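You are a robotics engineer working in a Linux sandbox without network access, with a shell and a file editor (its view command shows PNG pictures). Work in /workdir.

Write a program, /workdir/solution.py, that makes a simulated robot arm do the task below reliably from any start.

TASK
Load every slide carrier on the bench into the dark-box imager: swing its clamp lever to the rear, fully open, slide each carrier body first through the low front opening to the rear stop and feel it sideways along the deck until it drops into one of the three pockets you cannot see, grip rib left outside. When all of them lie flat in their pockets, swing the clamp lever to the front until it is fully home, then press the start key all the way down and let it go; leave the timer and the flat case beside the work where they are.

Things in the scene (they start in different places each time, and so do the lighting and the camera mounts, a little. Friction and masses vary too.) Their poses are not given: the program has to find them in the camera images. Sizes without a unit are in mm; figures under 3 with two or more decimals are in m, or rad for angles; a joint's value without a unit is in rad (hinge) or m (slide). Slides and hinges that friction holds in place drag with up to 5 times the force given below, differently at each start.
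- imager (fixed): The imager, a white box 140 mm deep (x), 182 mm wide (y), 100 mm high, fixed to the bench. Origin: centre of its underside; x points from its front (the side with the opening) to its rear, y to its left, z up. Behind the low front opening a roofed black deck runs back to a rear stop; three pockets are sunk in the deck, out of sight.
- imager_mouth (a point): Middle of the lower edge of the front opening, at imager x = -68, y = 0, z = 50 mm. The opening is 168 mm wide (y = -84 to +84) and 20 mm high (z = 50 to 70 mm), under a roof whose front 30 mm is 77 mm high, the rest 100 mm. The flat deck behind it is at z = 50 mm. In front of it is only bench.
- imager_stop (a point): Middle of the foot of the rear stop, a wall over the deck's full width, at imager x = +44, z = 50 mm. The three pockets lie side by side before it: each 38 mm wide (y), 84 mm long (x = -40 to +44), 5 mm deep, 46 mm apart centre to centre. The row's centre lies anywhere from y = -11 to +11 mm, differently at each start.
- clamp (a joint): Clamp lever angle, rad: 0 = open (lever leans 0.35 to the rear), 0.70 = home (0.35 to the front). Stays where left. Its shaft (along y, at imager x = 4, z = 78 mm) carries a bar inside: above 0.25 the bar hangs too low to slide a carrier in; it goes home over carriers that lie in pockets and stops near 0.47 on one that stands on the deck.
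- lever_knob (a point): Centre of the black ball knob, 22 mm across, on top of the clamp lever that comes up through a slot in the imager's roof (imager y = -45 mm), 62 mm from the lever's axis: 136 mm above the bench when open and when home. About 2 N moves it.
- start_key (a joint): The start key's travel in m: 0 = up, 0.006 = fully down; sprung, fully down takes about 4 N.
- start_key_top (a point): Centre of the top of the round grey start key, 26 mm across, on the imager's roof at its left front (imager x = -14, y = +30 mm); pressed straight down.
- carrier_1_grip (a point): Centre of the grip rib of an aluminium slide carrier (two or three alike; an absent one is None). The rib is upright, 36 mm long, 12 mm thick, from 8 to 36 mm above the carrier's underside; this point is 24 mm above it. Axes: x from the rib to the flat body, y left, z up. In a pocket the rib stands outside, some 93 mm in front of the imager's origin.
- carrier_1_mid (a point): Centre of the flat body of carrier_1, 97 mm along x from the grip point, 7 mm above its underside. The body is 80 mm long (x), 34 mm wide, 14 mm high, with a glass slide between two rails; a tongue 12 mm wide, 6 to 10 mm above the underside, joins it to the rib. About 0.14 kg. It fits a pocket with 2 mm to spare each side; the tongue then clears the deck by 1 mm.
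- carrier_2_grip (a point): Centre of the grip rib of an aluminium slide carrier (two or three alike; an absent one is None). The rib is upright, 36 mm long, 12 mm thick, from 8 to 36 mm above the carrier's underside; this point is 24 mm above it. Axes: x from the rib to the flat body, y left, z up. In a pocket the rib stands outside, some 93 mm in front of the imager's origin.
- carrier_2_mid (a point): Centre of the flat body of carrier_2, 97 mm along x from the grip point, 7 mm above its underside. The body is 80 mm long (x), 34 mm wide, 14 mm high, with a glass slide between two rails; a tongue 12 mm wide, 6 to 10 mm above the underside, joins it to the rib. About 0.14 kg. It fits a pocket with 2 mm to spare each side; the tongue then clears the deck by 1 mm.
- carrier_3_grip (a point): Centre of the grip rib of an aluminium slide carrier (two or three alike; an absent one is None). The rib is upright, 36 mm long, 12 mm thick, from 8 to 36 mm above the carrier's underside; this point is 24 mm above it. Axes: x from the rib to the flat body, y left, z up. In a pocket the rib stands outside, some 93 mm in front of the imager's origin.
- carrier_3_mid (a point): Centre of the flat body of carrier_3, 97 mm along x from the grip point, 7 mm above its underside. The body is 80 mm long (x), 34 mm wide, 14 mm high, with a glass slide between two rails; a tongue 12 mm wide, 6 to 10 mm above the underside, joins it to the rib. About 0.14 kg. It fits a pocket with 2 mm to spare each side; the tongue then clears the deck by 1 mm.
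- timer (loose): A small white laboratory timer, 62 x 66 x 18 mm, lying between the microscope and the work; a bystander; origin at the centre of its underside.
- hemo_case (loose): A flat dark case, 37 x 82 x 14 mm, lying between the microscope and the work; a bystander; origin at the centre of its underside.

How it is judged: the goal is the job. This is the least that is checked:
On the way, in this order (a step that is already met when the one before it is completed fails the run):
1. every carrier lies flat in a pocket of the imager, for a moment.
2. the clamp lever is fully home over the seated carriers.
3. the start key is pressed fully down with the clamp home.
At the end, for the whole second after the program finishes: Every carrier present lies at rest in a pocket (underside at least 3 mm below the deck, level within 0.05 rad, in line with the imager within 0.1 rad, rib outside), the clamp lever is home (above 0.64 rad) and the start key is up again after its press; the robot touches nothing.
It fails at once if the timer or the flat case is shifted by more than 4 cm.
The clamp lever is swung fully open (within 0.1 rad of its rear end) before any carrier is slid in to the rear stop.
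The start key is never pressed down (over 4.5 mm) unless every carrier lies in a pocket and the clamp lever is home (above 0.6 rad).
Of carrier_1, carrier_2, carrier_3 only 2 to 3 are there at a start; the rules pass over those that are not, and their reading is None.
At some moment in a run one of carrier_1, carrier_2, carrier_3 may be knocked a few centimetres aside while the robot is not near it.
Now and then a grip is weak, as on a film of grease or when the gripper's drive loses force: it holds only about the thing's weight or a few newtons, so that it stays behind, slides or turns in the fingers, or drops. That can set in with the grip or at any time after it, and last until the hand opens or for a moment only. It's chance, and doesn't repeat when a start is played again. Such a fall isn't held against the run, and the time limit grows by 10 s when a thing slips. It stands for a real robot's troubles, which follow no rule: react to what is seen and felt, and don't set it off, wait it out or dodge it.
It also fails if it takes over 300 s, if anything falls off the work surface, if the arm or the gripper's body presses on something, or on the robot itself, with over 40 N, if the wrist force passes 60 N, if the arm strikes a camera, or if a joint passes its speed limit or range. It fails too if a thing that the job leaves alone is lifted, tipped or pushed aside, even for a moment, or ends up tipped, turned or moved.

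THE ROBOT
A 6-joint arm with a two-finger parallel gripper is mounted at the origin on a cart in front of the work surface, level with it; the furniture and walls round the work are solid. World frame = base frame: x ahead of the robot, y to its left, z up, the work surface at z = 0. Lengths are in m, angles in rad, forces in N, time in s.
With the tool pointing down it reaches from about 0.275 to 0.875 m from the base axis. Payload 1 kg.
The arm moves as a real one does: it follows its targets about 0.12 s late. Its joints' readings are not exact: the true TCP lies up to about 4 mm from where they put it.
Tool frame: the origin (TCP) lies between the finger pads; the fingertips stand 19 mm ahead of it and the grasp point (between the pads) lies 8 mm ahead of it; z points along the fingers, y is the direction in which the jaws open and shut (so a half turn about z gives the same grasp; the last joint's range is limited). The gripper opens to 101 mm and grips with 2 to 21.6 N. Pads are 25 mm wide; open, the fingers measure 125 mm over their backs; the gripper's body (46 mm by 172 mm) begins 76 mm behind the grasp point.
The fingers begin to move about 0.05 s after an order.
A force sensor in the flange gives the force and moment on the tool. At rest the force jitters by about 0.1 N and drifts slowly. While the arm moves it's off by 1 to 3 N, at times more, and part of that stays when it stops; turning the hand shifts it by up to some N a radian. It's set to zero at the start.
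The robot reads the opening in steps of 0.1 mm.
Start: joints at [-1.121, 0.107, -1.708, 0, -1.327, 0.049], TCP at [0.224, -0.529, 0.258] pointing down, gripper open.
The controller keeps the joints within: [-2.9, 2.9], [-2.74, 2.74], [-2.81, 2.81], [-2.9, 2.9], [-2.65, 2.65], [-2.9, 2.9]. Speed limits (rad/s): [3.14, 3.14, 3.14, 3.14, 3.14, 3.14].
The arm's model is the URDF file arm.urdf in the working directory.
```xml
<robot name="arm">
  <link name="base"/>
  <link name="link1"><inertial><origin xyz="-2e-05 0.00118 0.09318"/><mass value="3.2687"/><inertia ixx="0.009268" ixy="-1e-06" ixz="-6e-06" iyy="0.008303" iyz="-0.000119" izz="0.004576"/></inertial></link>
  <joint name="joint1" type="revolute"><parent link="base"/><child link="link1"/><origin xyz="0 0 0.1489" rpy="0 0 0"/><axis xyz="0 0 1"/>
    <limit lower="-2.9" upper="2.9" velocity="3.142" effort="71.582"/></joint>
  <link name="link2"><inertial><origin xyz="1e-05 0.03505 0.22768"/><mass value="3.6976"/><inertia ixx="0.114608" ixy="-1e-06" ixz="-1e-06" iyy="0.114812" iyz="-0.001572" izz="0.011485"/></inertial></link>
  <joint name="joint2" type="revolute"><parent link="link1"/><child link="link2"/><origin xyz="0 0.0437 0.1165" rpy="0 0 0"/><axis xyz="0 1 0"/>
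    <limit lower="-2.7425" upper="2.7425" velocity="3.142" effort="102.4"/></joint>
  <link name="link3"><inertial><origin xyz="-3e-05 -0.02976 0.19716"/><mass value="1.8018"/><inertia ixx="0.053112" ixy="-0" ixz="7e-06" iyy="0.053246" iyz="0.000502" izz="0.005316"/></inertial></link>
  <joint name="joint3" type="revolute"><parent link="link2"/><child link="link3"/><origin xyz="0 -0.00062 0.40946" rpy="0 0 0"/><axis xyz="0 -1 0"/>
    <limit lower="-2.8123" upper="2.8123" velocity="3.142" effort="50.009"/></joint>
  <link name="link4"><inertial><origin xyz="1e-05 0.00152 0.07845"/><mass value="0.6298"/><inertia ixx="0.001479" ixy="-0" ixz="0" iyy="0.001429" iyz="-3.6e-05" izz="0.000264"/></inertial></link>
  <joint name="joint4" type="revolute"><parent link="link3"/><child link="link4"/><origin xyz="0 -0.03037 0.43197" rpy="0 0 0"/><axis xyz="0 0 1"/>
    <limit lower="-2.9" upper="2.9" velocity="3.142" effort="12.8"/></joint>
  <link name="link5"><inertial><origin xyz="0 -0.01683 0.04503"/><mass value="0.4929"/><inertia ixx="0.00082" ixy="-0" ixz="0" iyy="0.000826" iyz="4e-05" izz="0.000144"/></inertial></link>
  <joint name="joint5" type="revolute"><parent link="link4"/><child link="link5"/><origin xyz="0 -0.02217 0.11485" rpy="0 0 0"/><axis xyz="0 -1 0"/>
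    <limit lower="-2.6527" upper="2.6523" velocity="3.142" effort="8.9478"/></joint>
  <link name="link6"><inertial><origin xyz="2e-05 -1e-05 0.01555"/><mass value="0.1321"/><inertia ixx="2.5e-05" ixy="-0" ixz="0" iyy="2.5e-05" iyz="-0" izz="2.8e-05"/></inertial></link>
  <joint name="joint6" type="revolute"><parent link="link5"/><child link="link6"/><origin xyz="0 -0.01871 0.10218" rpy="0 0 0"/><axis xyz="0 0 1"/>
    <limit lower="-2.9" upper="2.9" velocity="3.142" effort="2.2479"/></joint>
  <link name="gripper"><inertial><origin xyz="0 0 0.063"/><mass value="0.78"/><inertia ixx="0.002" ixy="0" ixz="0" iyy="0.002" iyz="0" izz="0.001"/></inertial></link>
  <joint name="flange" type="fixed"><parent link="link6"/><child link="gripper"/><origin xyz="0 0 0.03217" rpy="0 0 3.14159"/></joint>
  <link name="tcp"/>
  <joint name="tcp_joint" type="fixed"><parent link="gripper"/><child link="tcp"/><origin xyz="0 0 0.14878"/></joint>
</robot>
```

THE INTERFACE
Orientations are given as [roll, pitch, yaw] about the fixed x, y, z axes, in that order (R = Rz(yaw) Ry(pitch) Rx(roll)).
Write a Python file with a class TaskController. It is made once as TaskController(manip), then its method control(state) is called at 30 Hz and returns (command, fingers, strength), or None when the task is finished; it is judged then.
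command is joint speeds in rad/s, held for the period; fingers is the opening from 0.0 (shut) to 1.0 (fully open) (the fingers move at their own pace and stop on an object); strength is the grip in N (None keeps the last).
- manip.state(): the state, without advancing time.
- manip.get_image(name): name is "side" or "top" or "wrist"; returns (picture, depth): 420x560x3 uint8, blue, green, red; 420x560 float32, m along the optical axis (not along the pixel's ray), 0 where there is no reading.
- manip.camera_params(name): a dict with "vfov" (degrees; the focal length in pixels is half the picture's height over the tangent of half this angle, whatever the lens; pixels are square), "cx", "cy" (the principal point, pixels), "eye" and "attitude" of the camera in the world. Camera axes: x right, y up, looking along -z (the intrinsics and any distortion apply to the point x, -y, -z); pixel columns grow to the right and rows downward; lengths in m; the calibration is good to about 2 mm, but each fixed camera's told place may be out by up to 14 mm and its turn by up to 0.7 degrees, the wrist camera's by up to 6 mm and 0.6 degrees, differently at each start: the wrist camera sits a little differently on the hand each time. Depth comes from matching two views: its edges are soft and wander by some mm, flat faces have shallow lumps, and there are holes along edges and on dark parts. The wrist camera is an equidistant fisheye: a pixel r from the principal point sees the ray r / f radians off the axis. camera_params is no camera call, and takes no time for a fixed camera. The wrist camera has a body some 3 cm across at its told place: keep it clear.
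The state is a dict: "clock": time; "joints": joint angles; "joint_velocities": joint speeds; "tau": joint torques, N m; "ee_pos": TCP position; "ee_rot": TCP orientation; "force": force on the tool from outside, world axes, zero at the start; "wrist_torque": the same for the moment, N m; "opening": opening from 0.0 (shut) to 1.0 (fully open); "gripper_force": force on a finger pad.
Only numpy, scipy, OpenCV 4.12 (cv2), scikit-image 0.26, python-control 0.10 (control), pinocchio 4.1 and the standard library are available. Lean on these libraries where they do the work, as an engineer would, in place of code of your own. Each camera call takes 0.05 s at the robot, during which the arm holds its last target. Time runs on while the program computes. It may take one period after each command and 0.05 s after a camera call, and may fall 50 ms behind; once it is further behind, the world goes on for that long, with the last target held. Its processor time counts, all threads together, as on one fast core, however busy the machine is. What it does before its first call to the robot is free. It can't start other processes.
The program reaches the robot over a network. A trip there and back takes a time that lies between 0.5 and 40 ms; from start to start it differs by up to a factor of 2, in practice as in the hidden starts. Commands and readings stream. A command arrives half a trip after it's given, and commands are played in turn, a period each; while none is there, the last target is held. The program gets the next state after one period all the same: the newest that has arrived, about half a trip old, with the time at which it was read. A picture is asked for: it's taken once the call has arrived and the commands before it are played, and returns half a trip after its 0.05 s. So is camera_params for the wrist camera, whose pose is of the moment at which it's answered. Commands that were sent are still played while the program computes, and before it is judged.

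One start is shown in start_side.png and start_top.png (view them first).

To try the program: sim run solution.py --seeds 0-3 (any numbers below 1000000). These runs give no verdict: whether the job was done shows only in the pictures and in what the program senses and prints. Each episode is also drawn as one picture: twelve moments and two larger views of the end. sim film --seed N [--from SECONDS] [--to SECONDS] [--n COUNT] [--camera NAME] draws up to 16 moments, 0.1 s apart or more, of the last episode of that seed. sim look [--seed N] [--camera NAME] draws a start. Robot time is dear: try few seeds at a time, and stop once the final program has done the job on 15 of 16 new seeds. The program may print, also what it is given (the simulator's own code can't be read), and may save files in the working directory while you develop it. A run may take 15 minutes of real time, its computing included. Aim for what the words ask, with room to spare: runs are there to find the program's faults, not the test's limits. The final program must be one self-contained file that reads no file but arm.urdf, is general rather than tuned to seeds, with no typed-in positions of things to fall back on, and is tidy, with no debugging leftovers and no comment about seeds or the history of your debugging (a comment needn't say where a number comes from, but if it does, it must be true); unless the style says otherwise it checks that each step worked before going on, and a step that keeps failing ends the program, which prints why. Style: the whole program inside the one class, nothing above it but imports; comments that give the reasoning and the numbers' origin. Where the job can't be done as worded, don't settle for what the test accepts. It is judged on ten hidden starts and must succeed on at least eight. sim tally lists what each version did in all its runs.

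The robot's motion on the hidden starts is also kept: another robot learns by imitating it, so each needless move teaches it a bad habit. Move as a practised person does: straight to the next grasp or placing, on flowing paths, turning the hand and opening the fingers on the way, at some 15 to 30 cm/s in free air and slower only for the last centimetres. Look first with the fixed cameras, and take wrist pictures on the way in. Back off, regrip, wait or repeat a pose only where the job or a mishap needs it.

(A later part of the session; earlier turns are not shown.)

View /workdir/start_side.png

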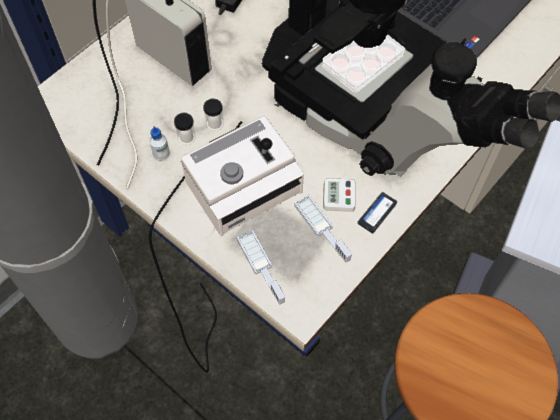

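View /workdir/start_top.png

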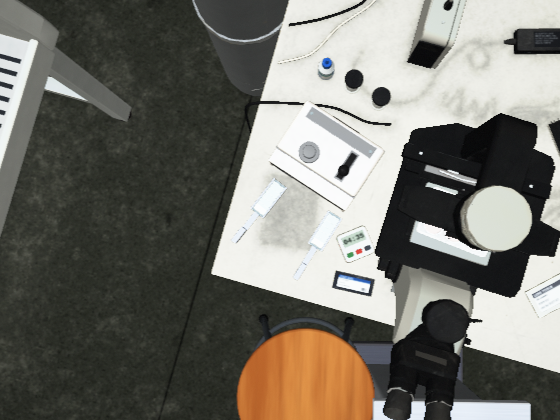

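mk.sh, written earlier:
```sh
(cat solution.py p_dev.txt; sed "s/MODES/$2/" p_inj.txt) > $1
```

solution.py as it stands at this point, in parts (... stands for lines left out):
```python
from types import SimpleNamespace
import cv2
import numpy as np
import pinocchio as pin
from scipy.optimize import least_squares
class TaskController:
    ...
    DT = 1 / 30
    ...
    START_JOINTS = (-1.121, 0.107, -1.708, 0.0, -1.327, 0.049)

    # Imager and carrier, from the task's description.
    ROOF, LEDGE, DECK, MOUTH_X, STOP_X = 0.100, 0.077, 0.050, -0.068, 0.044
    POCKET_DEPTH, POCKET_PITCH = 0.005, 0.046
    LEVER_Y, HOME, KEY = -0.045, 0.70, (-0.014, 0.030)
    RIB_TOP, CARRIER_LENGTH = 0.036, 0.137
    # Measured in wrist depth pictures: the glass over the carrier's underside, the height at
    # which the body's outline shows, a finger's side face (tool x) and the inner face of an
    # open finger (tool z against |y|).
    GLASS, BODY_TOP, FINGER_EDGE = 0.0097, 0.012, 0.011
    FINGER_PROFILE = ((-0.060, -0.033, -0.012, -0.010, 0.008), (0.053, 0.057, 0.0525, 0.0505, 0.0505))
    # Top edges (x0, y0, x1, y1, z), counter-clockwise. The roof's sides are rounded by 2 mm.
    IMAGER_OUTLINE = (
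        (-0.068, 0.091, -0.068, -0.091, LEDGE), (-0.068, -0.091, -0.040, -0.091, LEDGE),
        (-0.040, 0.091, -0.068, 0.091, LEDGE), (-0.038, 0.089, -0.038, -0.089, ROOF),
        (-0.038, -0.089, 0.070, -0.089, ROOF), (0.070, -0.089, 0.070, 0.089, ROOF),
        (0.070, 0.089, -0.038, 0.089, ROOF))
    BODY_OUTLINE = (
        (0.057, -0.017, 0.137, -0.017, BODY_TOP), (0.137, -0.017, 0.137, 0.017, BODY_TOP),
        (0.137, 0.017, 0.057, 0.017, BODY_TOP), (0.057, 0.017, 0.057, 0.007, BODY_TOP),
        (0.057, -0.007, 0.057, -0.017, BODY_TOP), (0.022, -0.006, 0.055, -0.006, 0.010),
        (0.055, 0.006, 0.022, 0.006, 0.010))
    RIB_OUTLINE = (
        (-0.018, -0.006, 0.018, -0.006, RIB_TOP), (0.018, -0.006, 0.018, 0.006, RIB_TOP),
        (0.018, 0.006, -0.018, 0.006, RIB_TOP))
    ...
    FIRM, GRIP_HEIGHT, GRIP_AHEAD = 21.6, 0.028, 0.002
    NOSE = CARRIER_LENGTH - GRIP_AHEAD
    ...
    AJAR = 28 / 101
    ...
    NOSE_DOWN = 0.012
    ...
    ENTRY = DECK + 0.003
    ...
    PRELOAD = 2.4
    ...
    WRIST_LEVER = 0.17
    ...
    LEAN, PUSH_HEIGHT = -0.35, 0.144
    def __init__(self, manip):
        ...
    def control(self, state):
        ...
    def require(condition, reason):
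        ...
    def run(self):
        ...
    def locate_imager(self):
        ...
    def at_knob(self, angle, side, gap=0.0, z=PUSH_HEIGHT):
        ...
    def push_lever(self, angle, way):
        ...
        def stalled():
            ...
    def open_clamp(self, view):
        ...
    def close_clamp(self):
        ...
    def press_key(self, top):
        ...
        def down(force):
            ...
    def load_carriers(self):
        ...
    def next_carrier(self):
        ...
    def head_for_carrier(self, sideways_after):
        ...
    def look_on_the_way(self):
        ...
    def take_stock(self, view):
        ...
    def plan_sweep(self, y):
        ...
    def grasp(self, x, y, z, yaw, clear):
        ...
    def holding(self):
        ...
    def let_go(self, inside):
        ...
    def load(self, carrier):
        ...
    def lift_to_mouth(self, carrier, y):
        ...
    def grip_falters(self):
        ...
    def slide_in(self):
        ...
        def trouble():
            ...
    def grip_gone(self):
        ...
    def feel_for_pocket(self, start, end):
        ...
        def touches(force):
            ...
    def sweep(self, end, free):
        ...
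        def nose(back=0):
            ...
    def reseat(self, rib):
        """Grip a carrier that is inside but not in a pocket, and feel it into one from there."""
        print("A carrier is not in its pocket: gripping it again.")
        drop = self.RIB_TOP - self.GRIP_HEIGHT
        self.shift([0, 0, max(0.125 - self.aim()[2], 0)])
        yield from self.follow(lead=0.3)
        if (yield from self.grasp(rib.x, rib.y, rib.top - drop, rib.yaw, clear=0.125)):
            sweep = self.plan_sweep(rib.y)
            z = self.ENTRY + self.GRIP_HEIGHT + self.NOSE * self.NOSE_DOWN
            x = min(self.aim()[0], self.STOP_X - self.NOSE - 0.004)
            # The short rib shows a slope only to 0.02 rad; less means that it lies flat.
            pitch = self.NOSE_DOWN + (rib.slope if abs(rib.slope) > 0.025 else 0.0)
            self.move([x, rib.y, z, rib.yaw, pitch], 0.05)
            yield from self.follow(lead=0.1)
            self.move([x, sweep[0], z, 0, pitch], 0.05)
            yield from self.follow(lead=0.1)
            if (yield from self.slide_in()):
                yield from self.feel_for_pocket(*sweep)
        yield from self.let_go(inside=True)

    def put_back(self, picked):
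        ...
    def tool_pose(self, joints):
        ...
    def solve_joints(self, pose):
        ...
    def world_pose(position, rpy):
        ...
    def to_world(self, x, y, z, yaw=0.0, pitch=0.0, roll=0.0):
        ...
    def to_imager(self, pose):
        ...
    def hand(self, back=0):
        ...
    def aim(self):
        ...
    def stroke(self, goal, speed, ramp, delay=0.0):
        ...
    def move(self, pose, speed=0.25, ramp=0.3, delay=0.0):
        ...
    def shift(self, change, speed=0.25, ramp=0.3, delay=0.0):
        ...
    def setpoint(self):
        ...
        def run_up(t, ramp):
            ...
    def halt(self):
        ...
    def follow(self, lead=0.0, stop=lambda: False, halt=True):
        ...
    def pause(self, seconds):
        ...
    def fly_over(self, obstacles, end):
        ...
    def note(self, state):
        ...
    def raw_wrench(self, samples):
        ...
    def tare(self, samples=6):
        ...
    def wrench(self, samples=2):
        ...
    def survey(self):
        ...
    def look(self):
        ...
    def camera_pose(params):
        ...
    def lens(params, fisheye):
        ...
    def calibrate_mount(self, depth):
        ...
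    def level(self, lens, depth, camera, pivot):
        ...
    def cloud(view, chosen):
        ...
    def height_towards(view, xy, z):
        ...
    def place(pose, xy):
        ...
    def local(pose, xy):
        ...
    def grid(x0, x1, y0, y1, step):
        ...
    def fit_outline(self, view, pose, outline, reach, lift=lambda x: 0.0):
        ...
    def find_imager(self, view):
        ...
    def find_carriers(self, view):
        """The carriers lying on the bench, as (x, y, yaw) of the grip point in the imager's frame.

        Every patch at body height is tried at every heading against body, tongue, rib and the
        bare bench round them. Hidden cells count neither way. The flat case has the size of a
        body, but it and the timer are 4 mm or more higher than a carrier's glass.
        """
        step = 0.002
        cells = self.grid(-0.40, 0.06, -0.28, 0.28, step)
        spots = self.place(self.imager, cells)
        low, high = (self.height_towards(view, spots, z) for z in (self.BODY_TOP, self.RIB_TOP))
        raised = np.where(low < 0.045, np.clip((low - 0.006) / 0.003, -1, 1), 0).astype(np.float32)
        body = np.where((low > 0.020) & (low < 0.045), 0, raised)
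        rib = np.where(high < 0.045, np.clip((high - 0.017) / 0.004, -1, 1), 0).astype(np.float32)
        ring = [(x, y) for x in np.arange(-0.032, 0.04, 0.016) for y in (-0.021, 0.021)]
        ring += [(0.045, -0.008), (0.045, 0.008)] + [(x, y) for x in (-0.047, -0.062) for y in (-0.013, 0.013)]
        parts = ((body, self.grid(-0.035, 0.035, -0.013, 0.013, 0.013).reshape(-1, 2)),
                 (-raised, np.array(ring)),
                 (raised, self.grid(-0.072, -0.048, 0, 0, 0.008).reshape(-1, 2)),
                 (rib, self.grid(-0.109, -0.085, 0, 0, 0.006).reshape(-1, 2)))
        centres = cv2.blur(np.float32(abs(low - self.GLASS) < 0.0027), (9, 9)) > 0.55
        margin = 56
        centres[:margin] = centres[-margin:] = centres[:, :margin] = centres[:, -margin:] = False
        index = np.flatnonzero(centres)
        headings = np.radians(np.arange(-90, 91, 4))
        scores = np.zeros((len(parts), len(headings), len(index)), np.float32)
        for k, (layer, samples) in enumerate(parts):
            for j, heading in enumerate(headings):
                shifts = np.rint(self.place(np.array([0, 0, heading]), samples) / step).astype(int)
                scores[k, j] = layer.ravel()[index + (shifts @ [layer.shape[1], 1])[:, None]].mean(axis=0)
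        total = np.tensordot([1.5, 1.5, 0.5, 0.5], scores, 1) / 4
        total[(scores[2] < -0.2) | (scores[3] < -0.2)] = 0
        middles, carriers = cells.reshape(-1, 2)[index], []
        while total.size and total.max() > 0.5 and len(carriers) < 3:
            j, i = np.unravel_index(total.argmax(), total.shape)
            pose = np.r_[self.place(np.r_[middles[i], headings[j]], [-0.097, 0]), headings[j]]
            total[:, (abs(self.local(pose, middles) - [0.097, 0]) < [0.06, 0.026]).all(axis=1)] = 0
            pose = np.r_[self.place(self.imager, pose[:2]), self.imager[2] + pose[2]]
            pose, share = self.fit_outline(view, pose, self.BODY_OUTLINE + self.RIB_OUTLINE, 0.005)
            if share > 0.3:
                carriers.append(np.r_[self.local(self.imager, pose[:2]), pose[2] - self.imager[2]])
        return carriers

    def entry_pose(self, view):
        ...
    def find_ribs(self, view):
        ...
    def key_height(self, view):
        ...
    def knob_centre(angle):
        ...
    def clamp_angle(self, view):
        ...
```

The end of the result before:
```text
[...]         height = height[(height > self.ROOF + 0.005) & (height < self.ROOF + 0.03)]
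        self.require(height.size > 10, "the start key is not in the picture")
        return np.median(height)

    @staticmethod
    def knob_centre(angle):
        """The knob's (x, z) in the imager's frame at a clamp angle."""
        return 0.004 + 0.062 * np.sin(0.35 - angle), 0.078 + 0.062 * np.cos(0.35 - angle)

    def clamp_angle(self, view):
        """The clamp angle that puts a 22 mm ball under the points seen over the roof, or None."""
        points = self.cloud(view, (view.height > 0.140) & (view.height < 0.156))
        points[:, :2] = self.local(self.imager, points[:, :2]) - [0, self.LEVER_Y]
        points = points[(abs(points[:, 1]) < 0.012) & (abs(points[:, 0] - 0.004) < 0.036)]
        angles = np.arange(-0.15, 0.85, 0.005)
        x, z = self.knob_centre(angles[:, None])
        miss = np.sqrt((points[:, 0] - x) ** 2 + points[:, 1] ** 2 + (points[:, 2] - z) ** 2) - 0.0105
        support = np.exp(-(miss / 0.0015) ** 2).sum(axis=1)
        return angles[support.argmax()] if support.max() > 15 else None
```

```bash
cd /workdir; python3 - <<'E'
s=open('solution.py').read()
def R(a,b):
    global s
    assert s.count(a)==1,(s.count(a),a); s=s.replace(a,b)
R('''    # Measured in wrist depth pictures: the glass over the carrier's underside, the height at
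    # which the body's outline shows, a finger's side face (tool x) and the inner face of an
    # open finger (tool z against |y|).
    GLASS, BODY_TOP, FINGER_EDGE = 0.0097, 0.012, 0.011
''','''    # Read off wrist depth pictures: the glass over the carrier's underside, a finger's side face
    # (tool x) and the inner face of an open finger (tool z against |y|).
    GLASS, FINGER_EDGE = 0.0097, 0.011
''')
R('''    # Top edges (x0, y0, x1, y1, z), counter-clockwise. The roof's sides are rounded by 2 mm.
''','''    # The body's outline is sought midway between the glass and the 14 mm rails.
    BODY_TOP = 0.012
    # Top edges (x0, y0, x1, y1, z), counter-clockwise. The roof is rounded, so its flat top
    # is some 2 mm narrower each side than the box.
''')
R('''        self.shift([0, 0, max(0.125 - self.aim()[2], 0)])
        yield from self.follow(lead=0.3)
''','''        if self.hand()[2] < 0.11:       # rise above the ribs before coming in over them
            self.move([min(rib.x, -0.135), rib.y, 0.125], 0.2)
            yield from self.follow(lead=0.25)
''')
R('''        margin = 56
''','''        margin = 56     # cells: the samples reach 109 mm from a body's middle
''')
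open('solution.py','w').write(s)
E
sim run solution.py --seeds 100-107
```

```text
seed 100: ran (27.2 s)
  peaks (forces smoothed over 0.04 s; joint_speed as a share of its limit): {'wrist_N': 12.83, 'joint_speed': 0.29}
  printed:
    Done: 2 carriers seated, clamp home, start key pressed.
seed 101: ran (28.12 s, 0.07 s of it while the program computed)
  peaks (forces smoothed over 0.04 s; joint_speed as a share of its limit): {'wrist_N': 12.82, 'joint_speed': 0.32}
  printed:
    Done: 2 carriers seated, clamp home, start key pressed.
seed 102: ran (27.84 s, 0.07 s of it while the program computed)
  peaks (forces smoothed over 0.04 s; joint_speed as a share of its limit): {'wrist_N': 13.38, 'joint_speed': 0.26}
  printed:
    Done: 2 carriers seated, clamp home, start key pressed.
seed 103: ran (27.91 s, 0.06 s of it while the program computed)
  peaks (forces smoothed over 0.04 s; joint_speed as a share of its limit): {'wrist_N': 13.02, 'joint_speed': 0.29}
  printed:
    Done: 2 carriers seated, clamp home, start key pressed.
seed 104: ran (27.63 s, 0.05 s of it while the program computed)
  peaks (forces smoothed over 0.04 s; joint_speed as a share of its limit): {'wrist_N': 12.73, 'joint_speed': 0.41}
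  printed:
    Done: 2 carriers seated, clamp home, start key pressed.
seed 105: ran (27.06 s, 0.05 s of it while the program computed)
  peaks (forces smoothed over 0.04 s; joint_speed as a share of its limit): {'wrist_N': 12.76, 'joint_speed': 0.36}
  printed:
    Done: 2 carriers seated, clamp home, start key pressed.
seed 106: ran (27.87 s)
  peaks (forces smoothed over 0.04 s; joint_speed as a share of its limit): {'wrist_N': 13.2, 'joint_speed': 0.39}
  printed:
    Done: 2 carriers seated, clamp home, start key pressed.
seed 107: ran (35.55 s)
  peaks (forces smoothed over 0.04 s; joint_speed as a share of its limit): {'wrist_N': 12.87, 'joint_speed': 0.4}
  printed:
    Done: 3 carriers seated, clamp home, start key pressed.
seed 100 drawn, picture: /workdir/pics/film_34_100.png
seed 101 drawn, picture: /workdir/pics/film_34_101.png
seed 102 drawn, picture: /workdir/pics/film_34_102.png
seed 103 drawn, picture: /workdir/pics/film_34_103.png
seed 104 drawn, picture: /workdir/pics/film_34_104.png
seed 105 drawn, picture: /workdir/pics/film_34_105.png
seed 106 drawn, picture: /workdir/pics/film_34_106.png
seed 107 drawn, picture: /workdir/pics/film_34_107.png
8 run
```

```bash
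cd /workdir; cat > mont.py <<'E'
import cv2,sys,glob,numpy as np
out=[]
for s in sys.argv[1:]:
    im=cv2.imread(sorted(glob.glob('pics/film_*_%s.png'%s),key=lambda f:int(f.split('_')[1]))[-1])
    a=cv2.resize(im[55:185,70:220],(346,300));b=cv2.resize(im[505:635,970:1120],(346,300));c=im[780:1080,150:490]
    r=np.hstack([a,b,c]);cv2.putText(r,s,(5,20),0,.7,(0,0,255),2);out.append(r)
cv2.imwrite('a.png',np.vstack([np.hstack(out[i:i+2]) for i in range(0,len(out),2)]))
E
python3 mont.py 100 101 102 103 104 105 106 107
```

View /workdir/a.png

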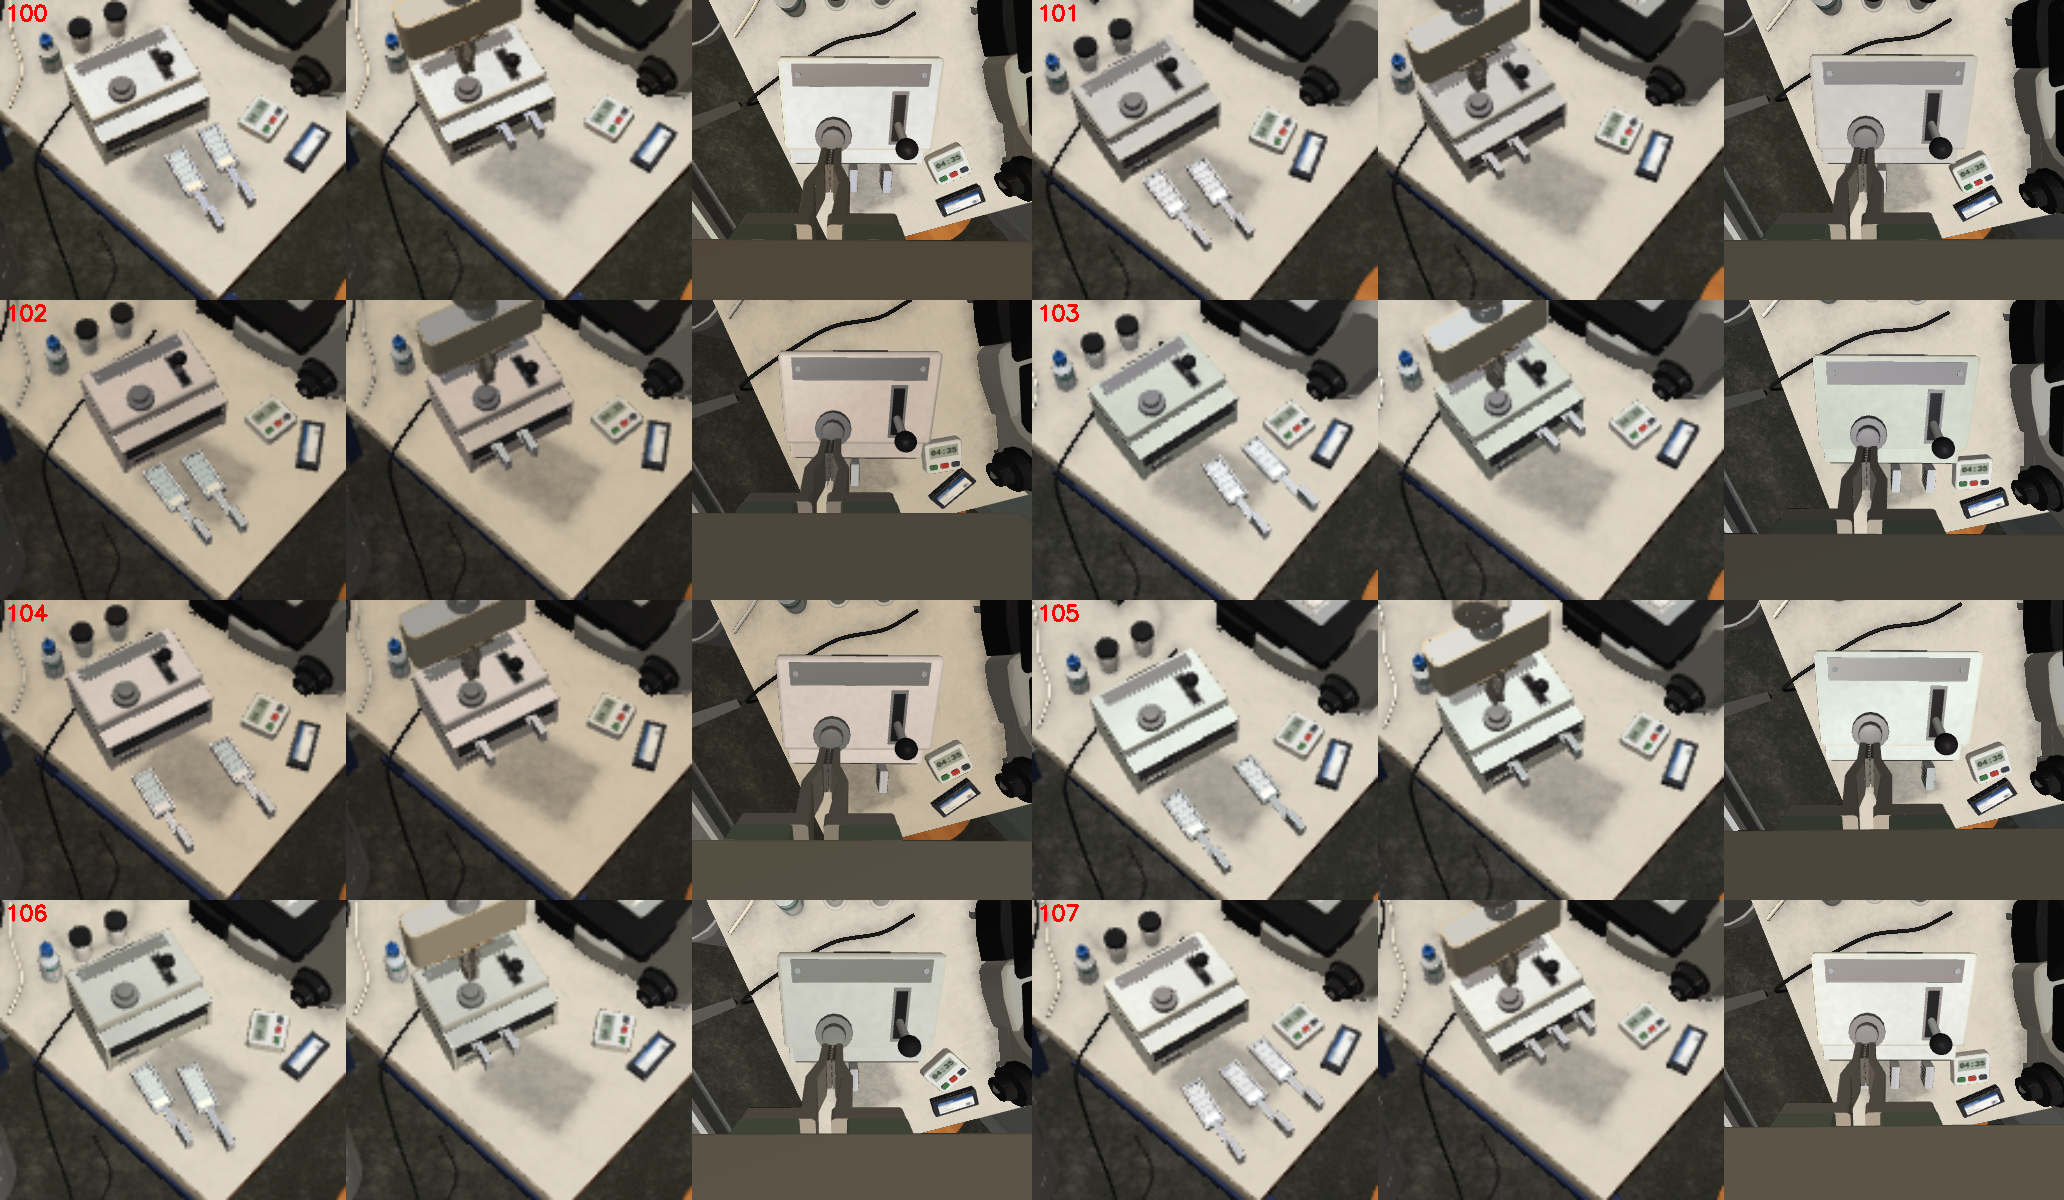

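```bash
cd /workdir; sh mk.sh i1.py "[('weak','sweep')]"; cat >> i1.py <<'E'
    def plan_sweep(self, y):
        return super().plan_sweep(-0.05 if not self.seated else y)
    def head_for_carrier(self, sideways_after):
        self.waiting = [k + [0.015, 0.033, 0.2] for k in self.waiting]
        super().head_for_carrier(sideways_after)
E
sim run i1.py --seeds 107 | grep -v "find_ribs \[\]\|find_carriers \[\]\|key_height" | sed 's/array//g'
```

```text
seed 107: ran (57.83 s, 0.07 s of it while the program computed)
  peaks (forces smoothed over 0.04 s; joint_speed as a share of its limit): {'wrist_N': 12.89, 'joint_speed': 0.55}
  printed:
    4.5 clamp_angle 0.47000000000000053
    4.5 find_carriers [([-0.2448, -0.0894,  0.0846]), ([-0.2549, -0.0269,  0.0893]), ([-0.2493,  0.0564, -0.0468])]
    6.3 push_lever None [   4.   -42.   143.6    0.7    6.5 -350.2] [-6.35  1.16  2.92  0.19  0.98 -0.32]
    6.6 clamp_angle 0.005000000000000143
    7.4 find_carriers [([-0.2497,  0.0567, -0.0498]), ([-0.2465, -0.0892,  0.0879]), ([-0.2551, -0.0256,  0.069 ])]
    A carrier lies 36 mm from where it was last seen.
    A carrier lies 37 mm from where it was last seen.
    A carrier lies 35 mm from where it was last seen.
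    8.7 grasp True [-252.9  -25.2   28.5   68.    -0.5    0.5] [-0.47 -0.18  0.77 -0.04 -0.02  0.03]
    8.7 plan_sweep [-0.06 -0.03]
    9.4 entry_pose [ 0.0836 -0.006   0.0174]
    10.8 slide_in True [-107.5  -59.9   83.4   -6.6   16.9   -0.1] [-0.5   0.73 -0.74  0.03  0.03 -0.04]
    INJECT weak sweep 12.1
    12.2 sweep None [-91.2 -59.2  79.8  -6.6  14.5   2.2] [-0.5   0.27  0.2  -0.03 -0.04 -0.06]
    12.2 feel_for_pocket None [-91.2 -59.2  79.8  -6.6  14.5   2.2] [-0.5   0.27  0.2  -0.03 -0.04 -0.06]
    13.0 find_ribs [(([-0.0952, -0.0577,  0.0335,  0.0835, -0.0055]), False)]
    13.0 find_carriers [([-0.2528,  0.0566, -0.0511]), ([-0.2468, -0.09  ,  0.0919])]
    A carrier lies 38 mm from where it was last seen.
    A carrier lies 37 mm from where it was last seen.
    A carrier is not in its pocket: gripping it again.
    14.8 grasp True [-93.8 -57.7  75.   35.8   1.1  -1.5] [-1.08  0.7   0.12  0.1   0.05  0.09]
    14.8 plan_sweep [-0.06 -0.03]
    16.4 slide_in True [-95.1 -59.9  82.8  -0.2  12.2   0.1] [-0.4   0.37 -2.88  0.07  0.39  0.04]
    19.8 sweep None [-96.7 -29.7  77.3  -0.2  11.2   0.7] [ 0.01 -2.19  4.74 -0.24 -0.28 -0.04]
    23.8 sweep None [-97.  -63.8  78.9   0.   11.7   0.4] [ 0.05 -0.09 -1.06  0.01  0.08 -0.01]
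    28.0 sweep None [-97.  -21.9  78.8   0.   11.8   0.2] [ 0.21 -0.78 -1.89  0.07  0.04  0.03]
    28.3 feel_for_pocket None [-97.3 -22.5  80.7  -0.3  12.9  -1.7] [ 0.22 -1.03 -1.8   0.04  0.06  0.03]
    29.1 find_ribs [(([-0.094 , -0.0175,  0.018 ,  0.0841, -0.0024]), False)]
    29.1 find_carriers [([-0.2499,  0.056 , -0.0467]), ([-0.2455, -0.0886,  0.0779])]
    A carrier lies 36 mm from where it was last seen.
    A carrier lies 34 mm from where it was last seen.
    A carrier is not in its pocket: gripping it again.
    31.0 grasp True [-92.  -17.   76.8  18.9  -0.3   0.7] [-0.15 -0.04  1.39 -0.02 -0.02  0.05]
    31.0 plan_sweep [-0.06 -0.03]
    33.0 slide_in True [-94.8 -59.7  83.    0.   11.4   0.7] [ 0.06  1.05 -1.64  0.02  0.1  -0.03]
    35.6 sweep [-0.0552  0.0706] [-92.6 -53.2  72.4  -6.9  14.8  -7.5] [-0.47 -3.57  1.55 -0.67  0.03 -0.26]
    36.6 feel_for_pocket None [-91.7 -55.8  71.4   7.7  -3.3   4.8] [ 0.46  0.67  0.66 -0.01 -0.05 -0.05]
    37.4 find_ribs [(([-0.0927, -0.0563,  0.0024,  0.0811,  0.0007]), True)]
    37.4 find_carriers [([-0.25  ,  0.0569, -0.0564]), ([-0.2451, -0.09  ,  0.0894])]
    A carrier lies 36 mm from where it was last seen.
    A carrier lies 37 mm from where it was last seen.
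    38.9 grasp True [-248.1   57.    28.7  -56.2   -0.4    0.4] [ 0.2  -0.07  1.87 -0.05 -0.03  0.05]
    38.9 plan_sweep [0.0428 0.0288]
    39.7 entry_pose [ 0.0835 -0.0053  0.0138]
    41.0 slide_in True [-107.3   42.8   83.4   -6.    13.3    0. ] [-0.17  1.5  -0.08 -0.    0.05 -0.04]
    43.1 sweep [0.0361 0.0778] [-93.9  35.9  77.9  -8.4  16.6   0.1] [ 0.26  1.4   1.88  0.11 -0.05  0.03]
    43.6 feel_for_pocket None [-92.4  34.9  73.4  -8.3   2.5  -2.1] [-0.42  0.26  1.69 -0.04  0.09 -0.02]
    44.4 find_ribs [(([-0.0932, -0.0545,  0.0206,  0.081 ,  0.0041]), True), (([-0.0932,  0.0341, -0.0247,  0.0812, -0.0013]), True)]
    44.4 find_carriers [([-0.2447, -0.0875,  0.0723])]
    A carrier lies 34 mm from where it was last seen.
    45.7 grasp True [-242.6  -86.9   28.5   72.2   -0.3    0.7] [ 0.09 -0.74  1.48 -0.04  0.03  0.06]
    45.7 plan_sweep [-0.0155 -0.0015]
    46.8 entry_pose [ 0.0836 -0.0058  0.0188]
    48.2 slide_in True [-108.2  -15.5   83.5   -6.4   18.4   -0.1] [ 0.42  0.29 -0.85  0.    0.04 -0.02]
    50.0 sweep [-0.0096  0.0772] [-92.6 -11.   77.2  -5.1  20.    1.7] [ 0.11 -0.   -0.15  0.09  0.01  0.02]
    50.6 feel_for_pocket None [-92.2  -9.3  73.5  -5.8   7.3   0.4] [-0.47 -0.29 -0.35 -0.    0.08 -0.01]
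    51.3 find_ribs [(([-0.092 , -0.0546, -0.0096,  0.0811,  0.0018]), True), (([-0.093 , -0.0089,  0.0346,  0.0811,  0.0056]), True), (([-0.092 ,  0.0339, -0.0043,  0.0811, -0.0033]), True)]
    53.5 push_lever None [   6.6  -41.9  144.     0.7  -10.3 -344. ] [ 7.58  1.77  0.57  0.3  -1.31  0.45]
    54.4 clamp_angle 0.6800000000000007
    56.5 press_key None [-14.3  29.5 179.8  -0.2   1.   -1.7] [-0.64  0.31 -0.45 -0.01 -0.01 -0.04]
    Done: 3 carriers seated, clamp home, start key pressed.
    data/r_21403755.pkl
seed 107 drawn, picture: /workdir/pics/film_35_107.png
1 run
```

```bash
cd /workdir; python3 - <<'E'
s=open('solution.py').read()
def R(a,b):
    global s
    assert s.count(a)==1,(s.count(a),a); s=s.replace(a,b)
R('''        drop = self.RIB_TOP - self.GRIP_HEIGHT
''','''        # The short rib shows a slope only to 0.02 rad; less means that it lies flat.
        slope = rib.slope if abs(rib.slope) > 0.025 else 0.0
        # One that has rolled over a pocket's edge is set upright on the deck by the pads.
        rolled = slope == 0 and rib.top > self.DECK + self.RIB_TOP - 0.0035
        underside = self.DECK if rolled else rib.top - self.RIB_TOP
''')
R("rib.y, rib.top - drop, rib.yaw","rib.y, underside + self.GRIP_HEIGHT, rib.yaw")
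R('''            # The short rib shows a slope only to 0.02 rad; less means that it lies flat.
            pitch = self.NOSE_DOWN + (rib.slope if abs(rib.slope) > 0.025 else 0.0)
''','''            pitch = self.NOSE_DOWN + slope
''')
open('solution.py','w').write(s)
E
sh mk.sh i1.py "[('weak','sweep'),None,('weak','sweep'),None,('weak','sweep')]"
sim run i1.py --seeds 107 | grep -v "find_ribs \[\]\|find_carriers\|key_height" | sed 's/array//g'
```

```text
seed 107: ran (51.98 s, 0.06 s of it while the program computed)
  peaks (forces smoothed over 0.04 s; joint_speed as a share of its limit): {'wrist_N': 12.96, 'joint_speed': 0.4}
  printed:
    4.5 clamp_angle 0.47000000000000053
    6.3 push_lever None [   4.   -42.   143.6    0.7    6.5 -350.2] [-6.35  1.16  2.92  0.19  0.98 -0.32]
    6.6 clamp_angle 0.005000000000000143
    8.7 grasp True [-252.4  -25.5   28.4   70.4   -0.3    0.3] [-0.47 -0.14  0.75 -0.04 -0.03  0.03]
    8.7 plan_sweep [-0.032 -0.062]
    9.4 entry_pose [ 0.0837 -0.0066  0.0193]
    10.8 slide_in True [-106.8  -32.    83.5   -7.3   18.9   -0.1] [-0.5   0.74 -0.74  0.03  0.03 -0.04]
    INJECT weak sweep 12.1
    12.2 sweep None [-90.6 -31.1  79.6  -7.4  16.2   2.6] [-0.56  0.31 -0.07 -0.01 -0.08 -0.06]
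    12.2 feel_for_pocket None [-90.6 -31.1  79.6  -7.4  16.2   2.6] [-0.56  0.31 -0.07 -0.01 -0.08 -0.06]
    13.1 find_ribs [(([-0.0941, -0.0301, -0.0105,  0.0861, -0.0051]), False)]
    A carrier is not in its pocket: gripping it again.
    15.1 grasp True [-92.3 -29.7  78.6 -11.2   0.    1. ] [ 0.01 -0.62  1.5  -0.01 -0.    0.04]
    15.1 plan_sweep [-0.032 -0.062]
    16.6 slide_in True [-94.8 -31.5  83.3   0.8  11.1   1.4] [ 0.67  0.22 -0.12  0.06 -0.06  0.04]
    19.9 sweep [-0.0577  0.0774] [-93.8 -58.   75.2   0.2  14.   -4.3] [ 2.52  0.72 -0.71  0.21 -0.26  0.08]
    20.4 feel_for_pocket None [-94.  -58.   73.5  -1.2   2.   -1.2] [0.09 0.66 2.51 0.18 0.11 0.08]
    21.2 find_ribs [(([-0.0951, -0.0581,  0.0084,  0.0811, -0.0046]), True)]
    22.5 grasp True [-248.3   56.4   28.7  -46.9   -0.2    0.5] [ 0.11 -0.68  1.87 -0.04 -0.03  0.05]
    22.5 plan_sweep [0.0403 0.0263]
    23.2 entry_pose [ 0.0835 -0.0045  0.0138]
    24.6 slide_in True [-107.6   40.3   83.3   -5.2   13.4   -0.1] [ 0.08  0.36 -0.83  0.02  0.02 -0.02]
    INJECT weak sweep 26.0
    26.1 sweep None [-91.3  41.1  79.2  -5.   10.5   2.7] [ 0.52  0.07 -0.18  0.01 -0.03 -0.01]
    26.1 feel_for_pocket None [-91.3  41.1  79.2  -5.   10.5   2.7] [ 0.52  0.07 -0.18  0.01 -0.03 -0.01]
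    27.0 find_ribs [(([-0.0956, -0.0566,  0.0007,  0.0811, -0.0015]), True), (([-0.092 ,  0.0389, -0.0054,  0.0836,  0.009 ]), False)]
    A carrier is not in its pocket: gripping it again.
    29.1 grasp True [-90.2  39.7  78.8  -4.5  -0.3   2.1] [ 0.08  0.3   0.63  0.1  -0.04 -0.07]
    29.1 plan_sweep [0.0403 0.0263]
    30.6 slide_in True [-95.   40.4  82.9  -0.2  12.    0.4] [ 0.72 -0.15 -2.07  0.04  0.04  0.03]
    32.8 sweep [0.0349 0.0781] [-92.8  33.4  74.9   2.3  14.2   0. ] [-0.41  0.4   2.24  0.27  0.02  0.01]
    33.8 feel_for_pocket None [-90.4  35.3  73.5  -3.8  -0.3  -4.4] [-1.11 -1.66  4.18 -0.28  0.12 -0.07]
    34.6 find_ribs [(([-0.0961, -0.0566, -0.003 ,  0.081 ,  0.011 ]), True), (([-0.0918,  0.0357, -0.0213,  0.0812,  0.0111]), True)]
    36.0 grasp True [-242.6  -87.6   28.4   77.4   -0.2    0.6] [-0.75  0.23  1.19 -0.04  0.01  0.02]
    36.0 plan_sweep [-0.0174 -0.0034]
    37.1 entry_pose None
    The carrier slipped or did not go in: putting it down to grip it afresh.
    37.2 put_back None [-253.9  -55.9   82.3   42.    12.3   -0.6] [ 0.21 -0.06  0.65  0.01  0.    0.01]
    38.2 find_ribs [(([-0.0951, -0.0581,  0.028 ,  0.0811,  0.0005]), True), (([-0.092 ,  0.0343, -0.017 ,  0.0811,  0.0038]), True)]
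    39.8 grasp True [-246.9  -86.1   28.5   91.9   -0.3    0.5] [-0.18 -0.51  1.15 -0.04 -0.01  0.03]
    39.8 plan_sweep [-0.0174 -0.0034]
    40.8 entry_pose [ 0.0828 -0.0059  0.0106]
    42.2 slide_in True [-108.3  -17.4   82.6   -6.6   10.1   -0.1] [ 0.7  -0.01 -1.43  0.04  0.02 -0.02]
    44.2 sweep [-0.0097  0.0773] [-94.  -10.5  76.4  -5.3  11.9   3.9] [ 1.59 -0.43 -0.31  0.04  0.02  0.01]
    44.7 feel_for_pocket None [-93.6  -9.1  72.7  -5.7  -1.2   0.8] [ 0.12 -0.55 -0.12  0.02  0.05  0.02]
    45.5 find_ribs [(([-0.0951, -0.0566,  0.0067,  0.081 ,  0.0095]), True), (([-0.093 , -0.009 , -0.0207,  0.081 ,  0.0149]), True), (([-0.092 ,  0.0355, -0.0337,  0.081 ,  0.0037]), True)]
    47.6 push_lever None [   6.6  -41.9  144.     0.6  -10.3 -344. ] [ 7.42  1.86  0.85  0.29 -1.31  0.44]
    48.6 clamp_angle 0.6800000000000007
    50.6 press_key None [-14.3  29.5 179.9  -0.2   0.9  -1.5] [-0.62  0.58 -0.16 -0.02 -0.   -0.04]
    Done: 3 carriers seated, clamp home, start key pressed.
    data/r_21538580.pkl
seed 107 drawn, picture: /workdir/pics/film_36_107.png
1 run
```

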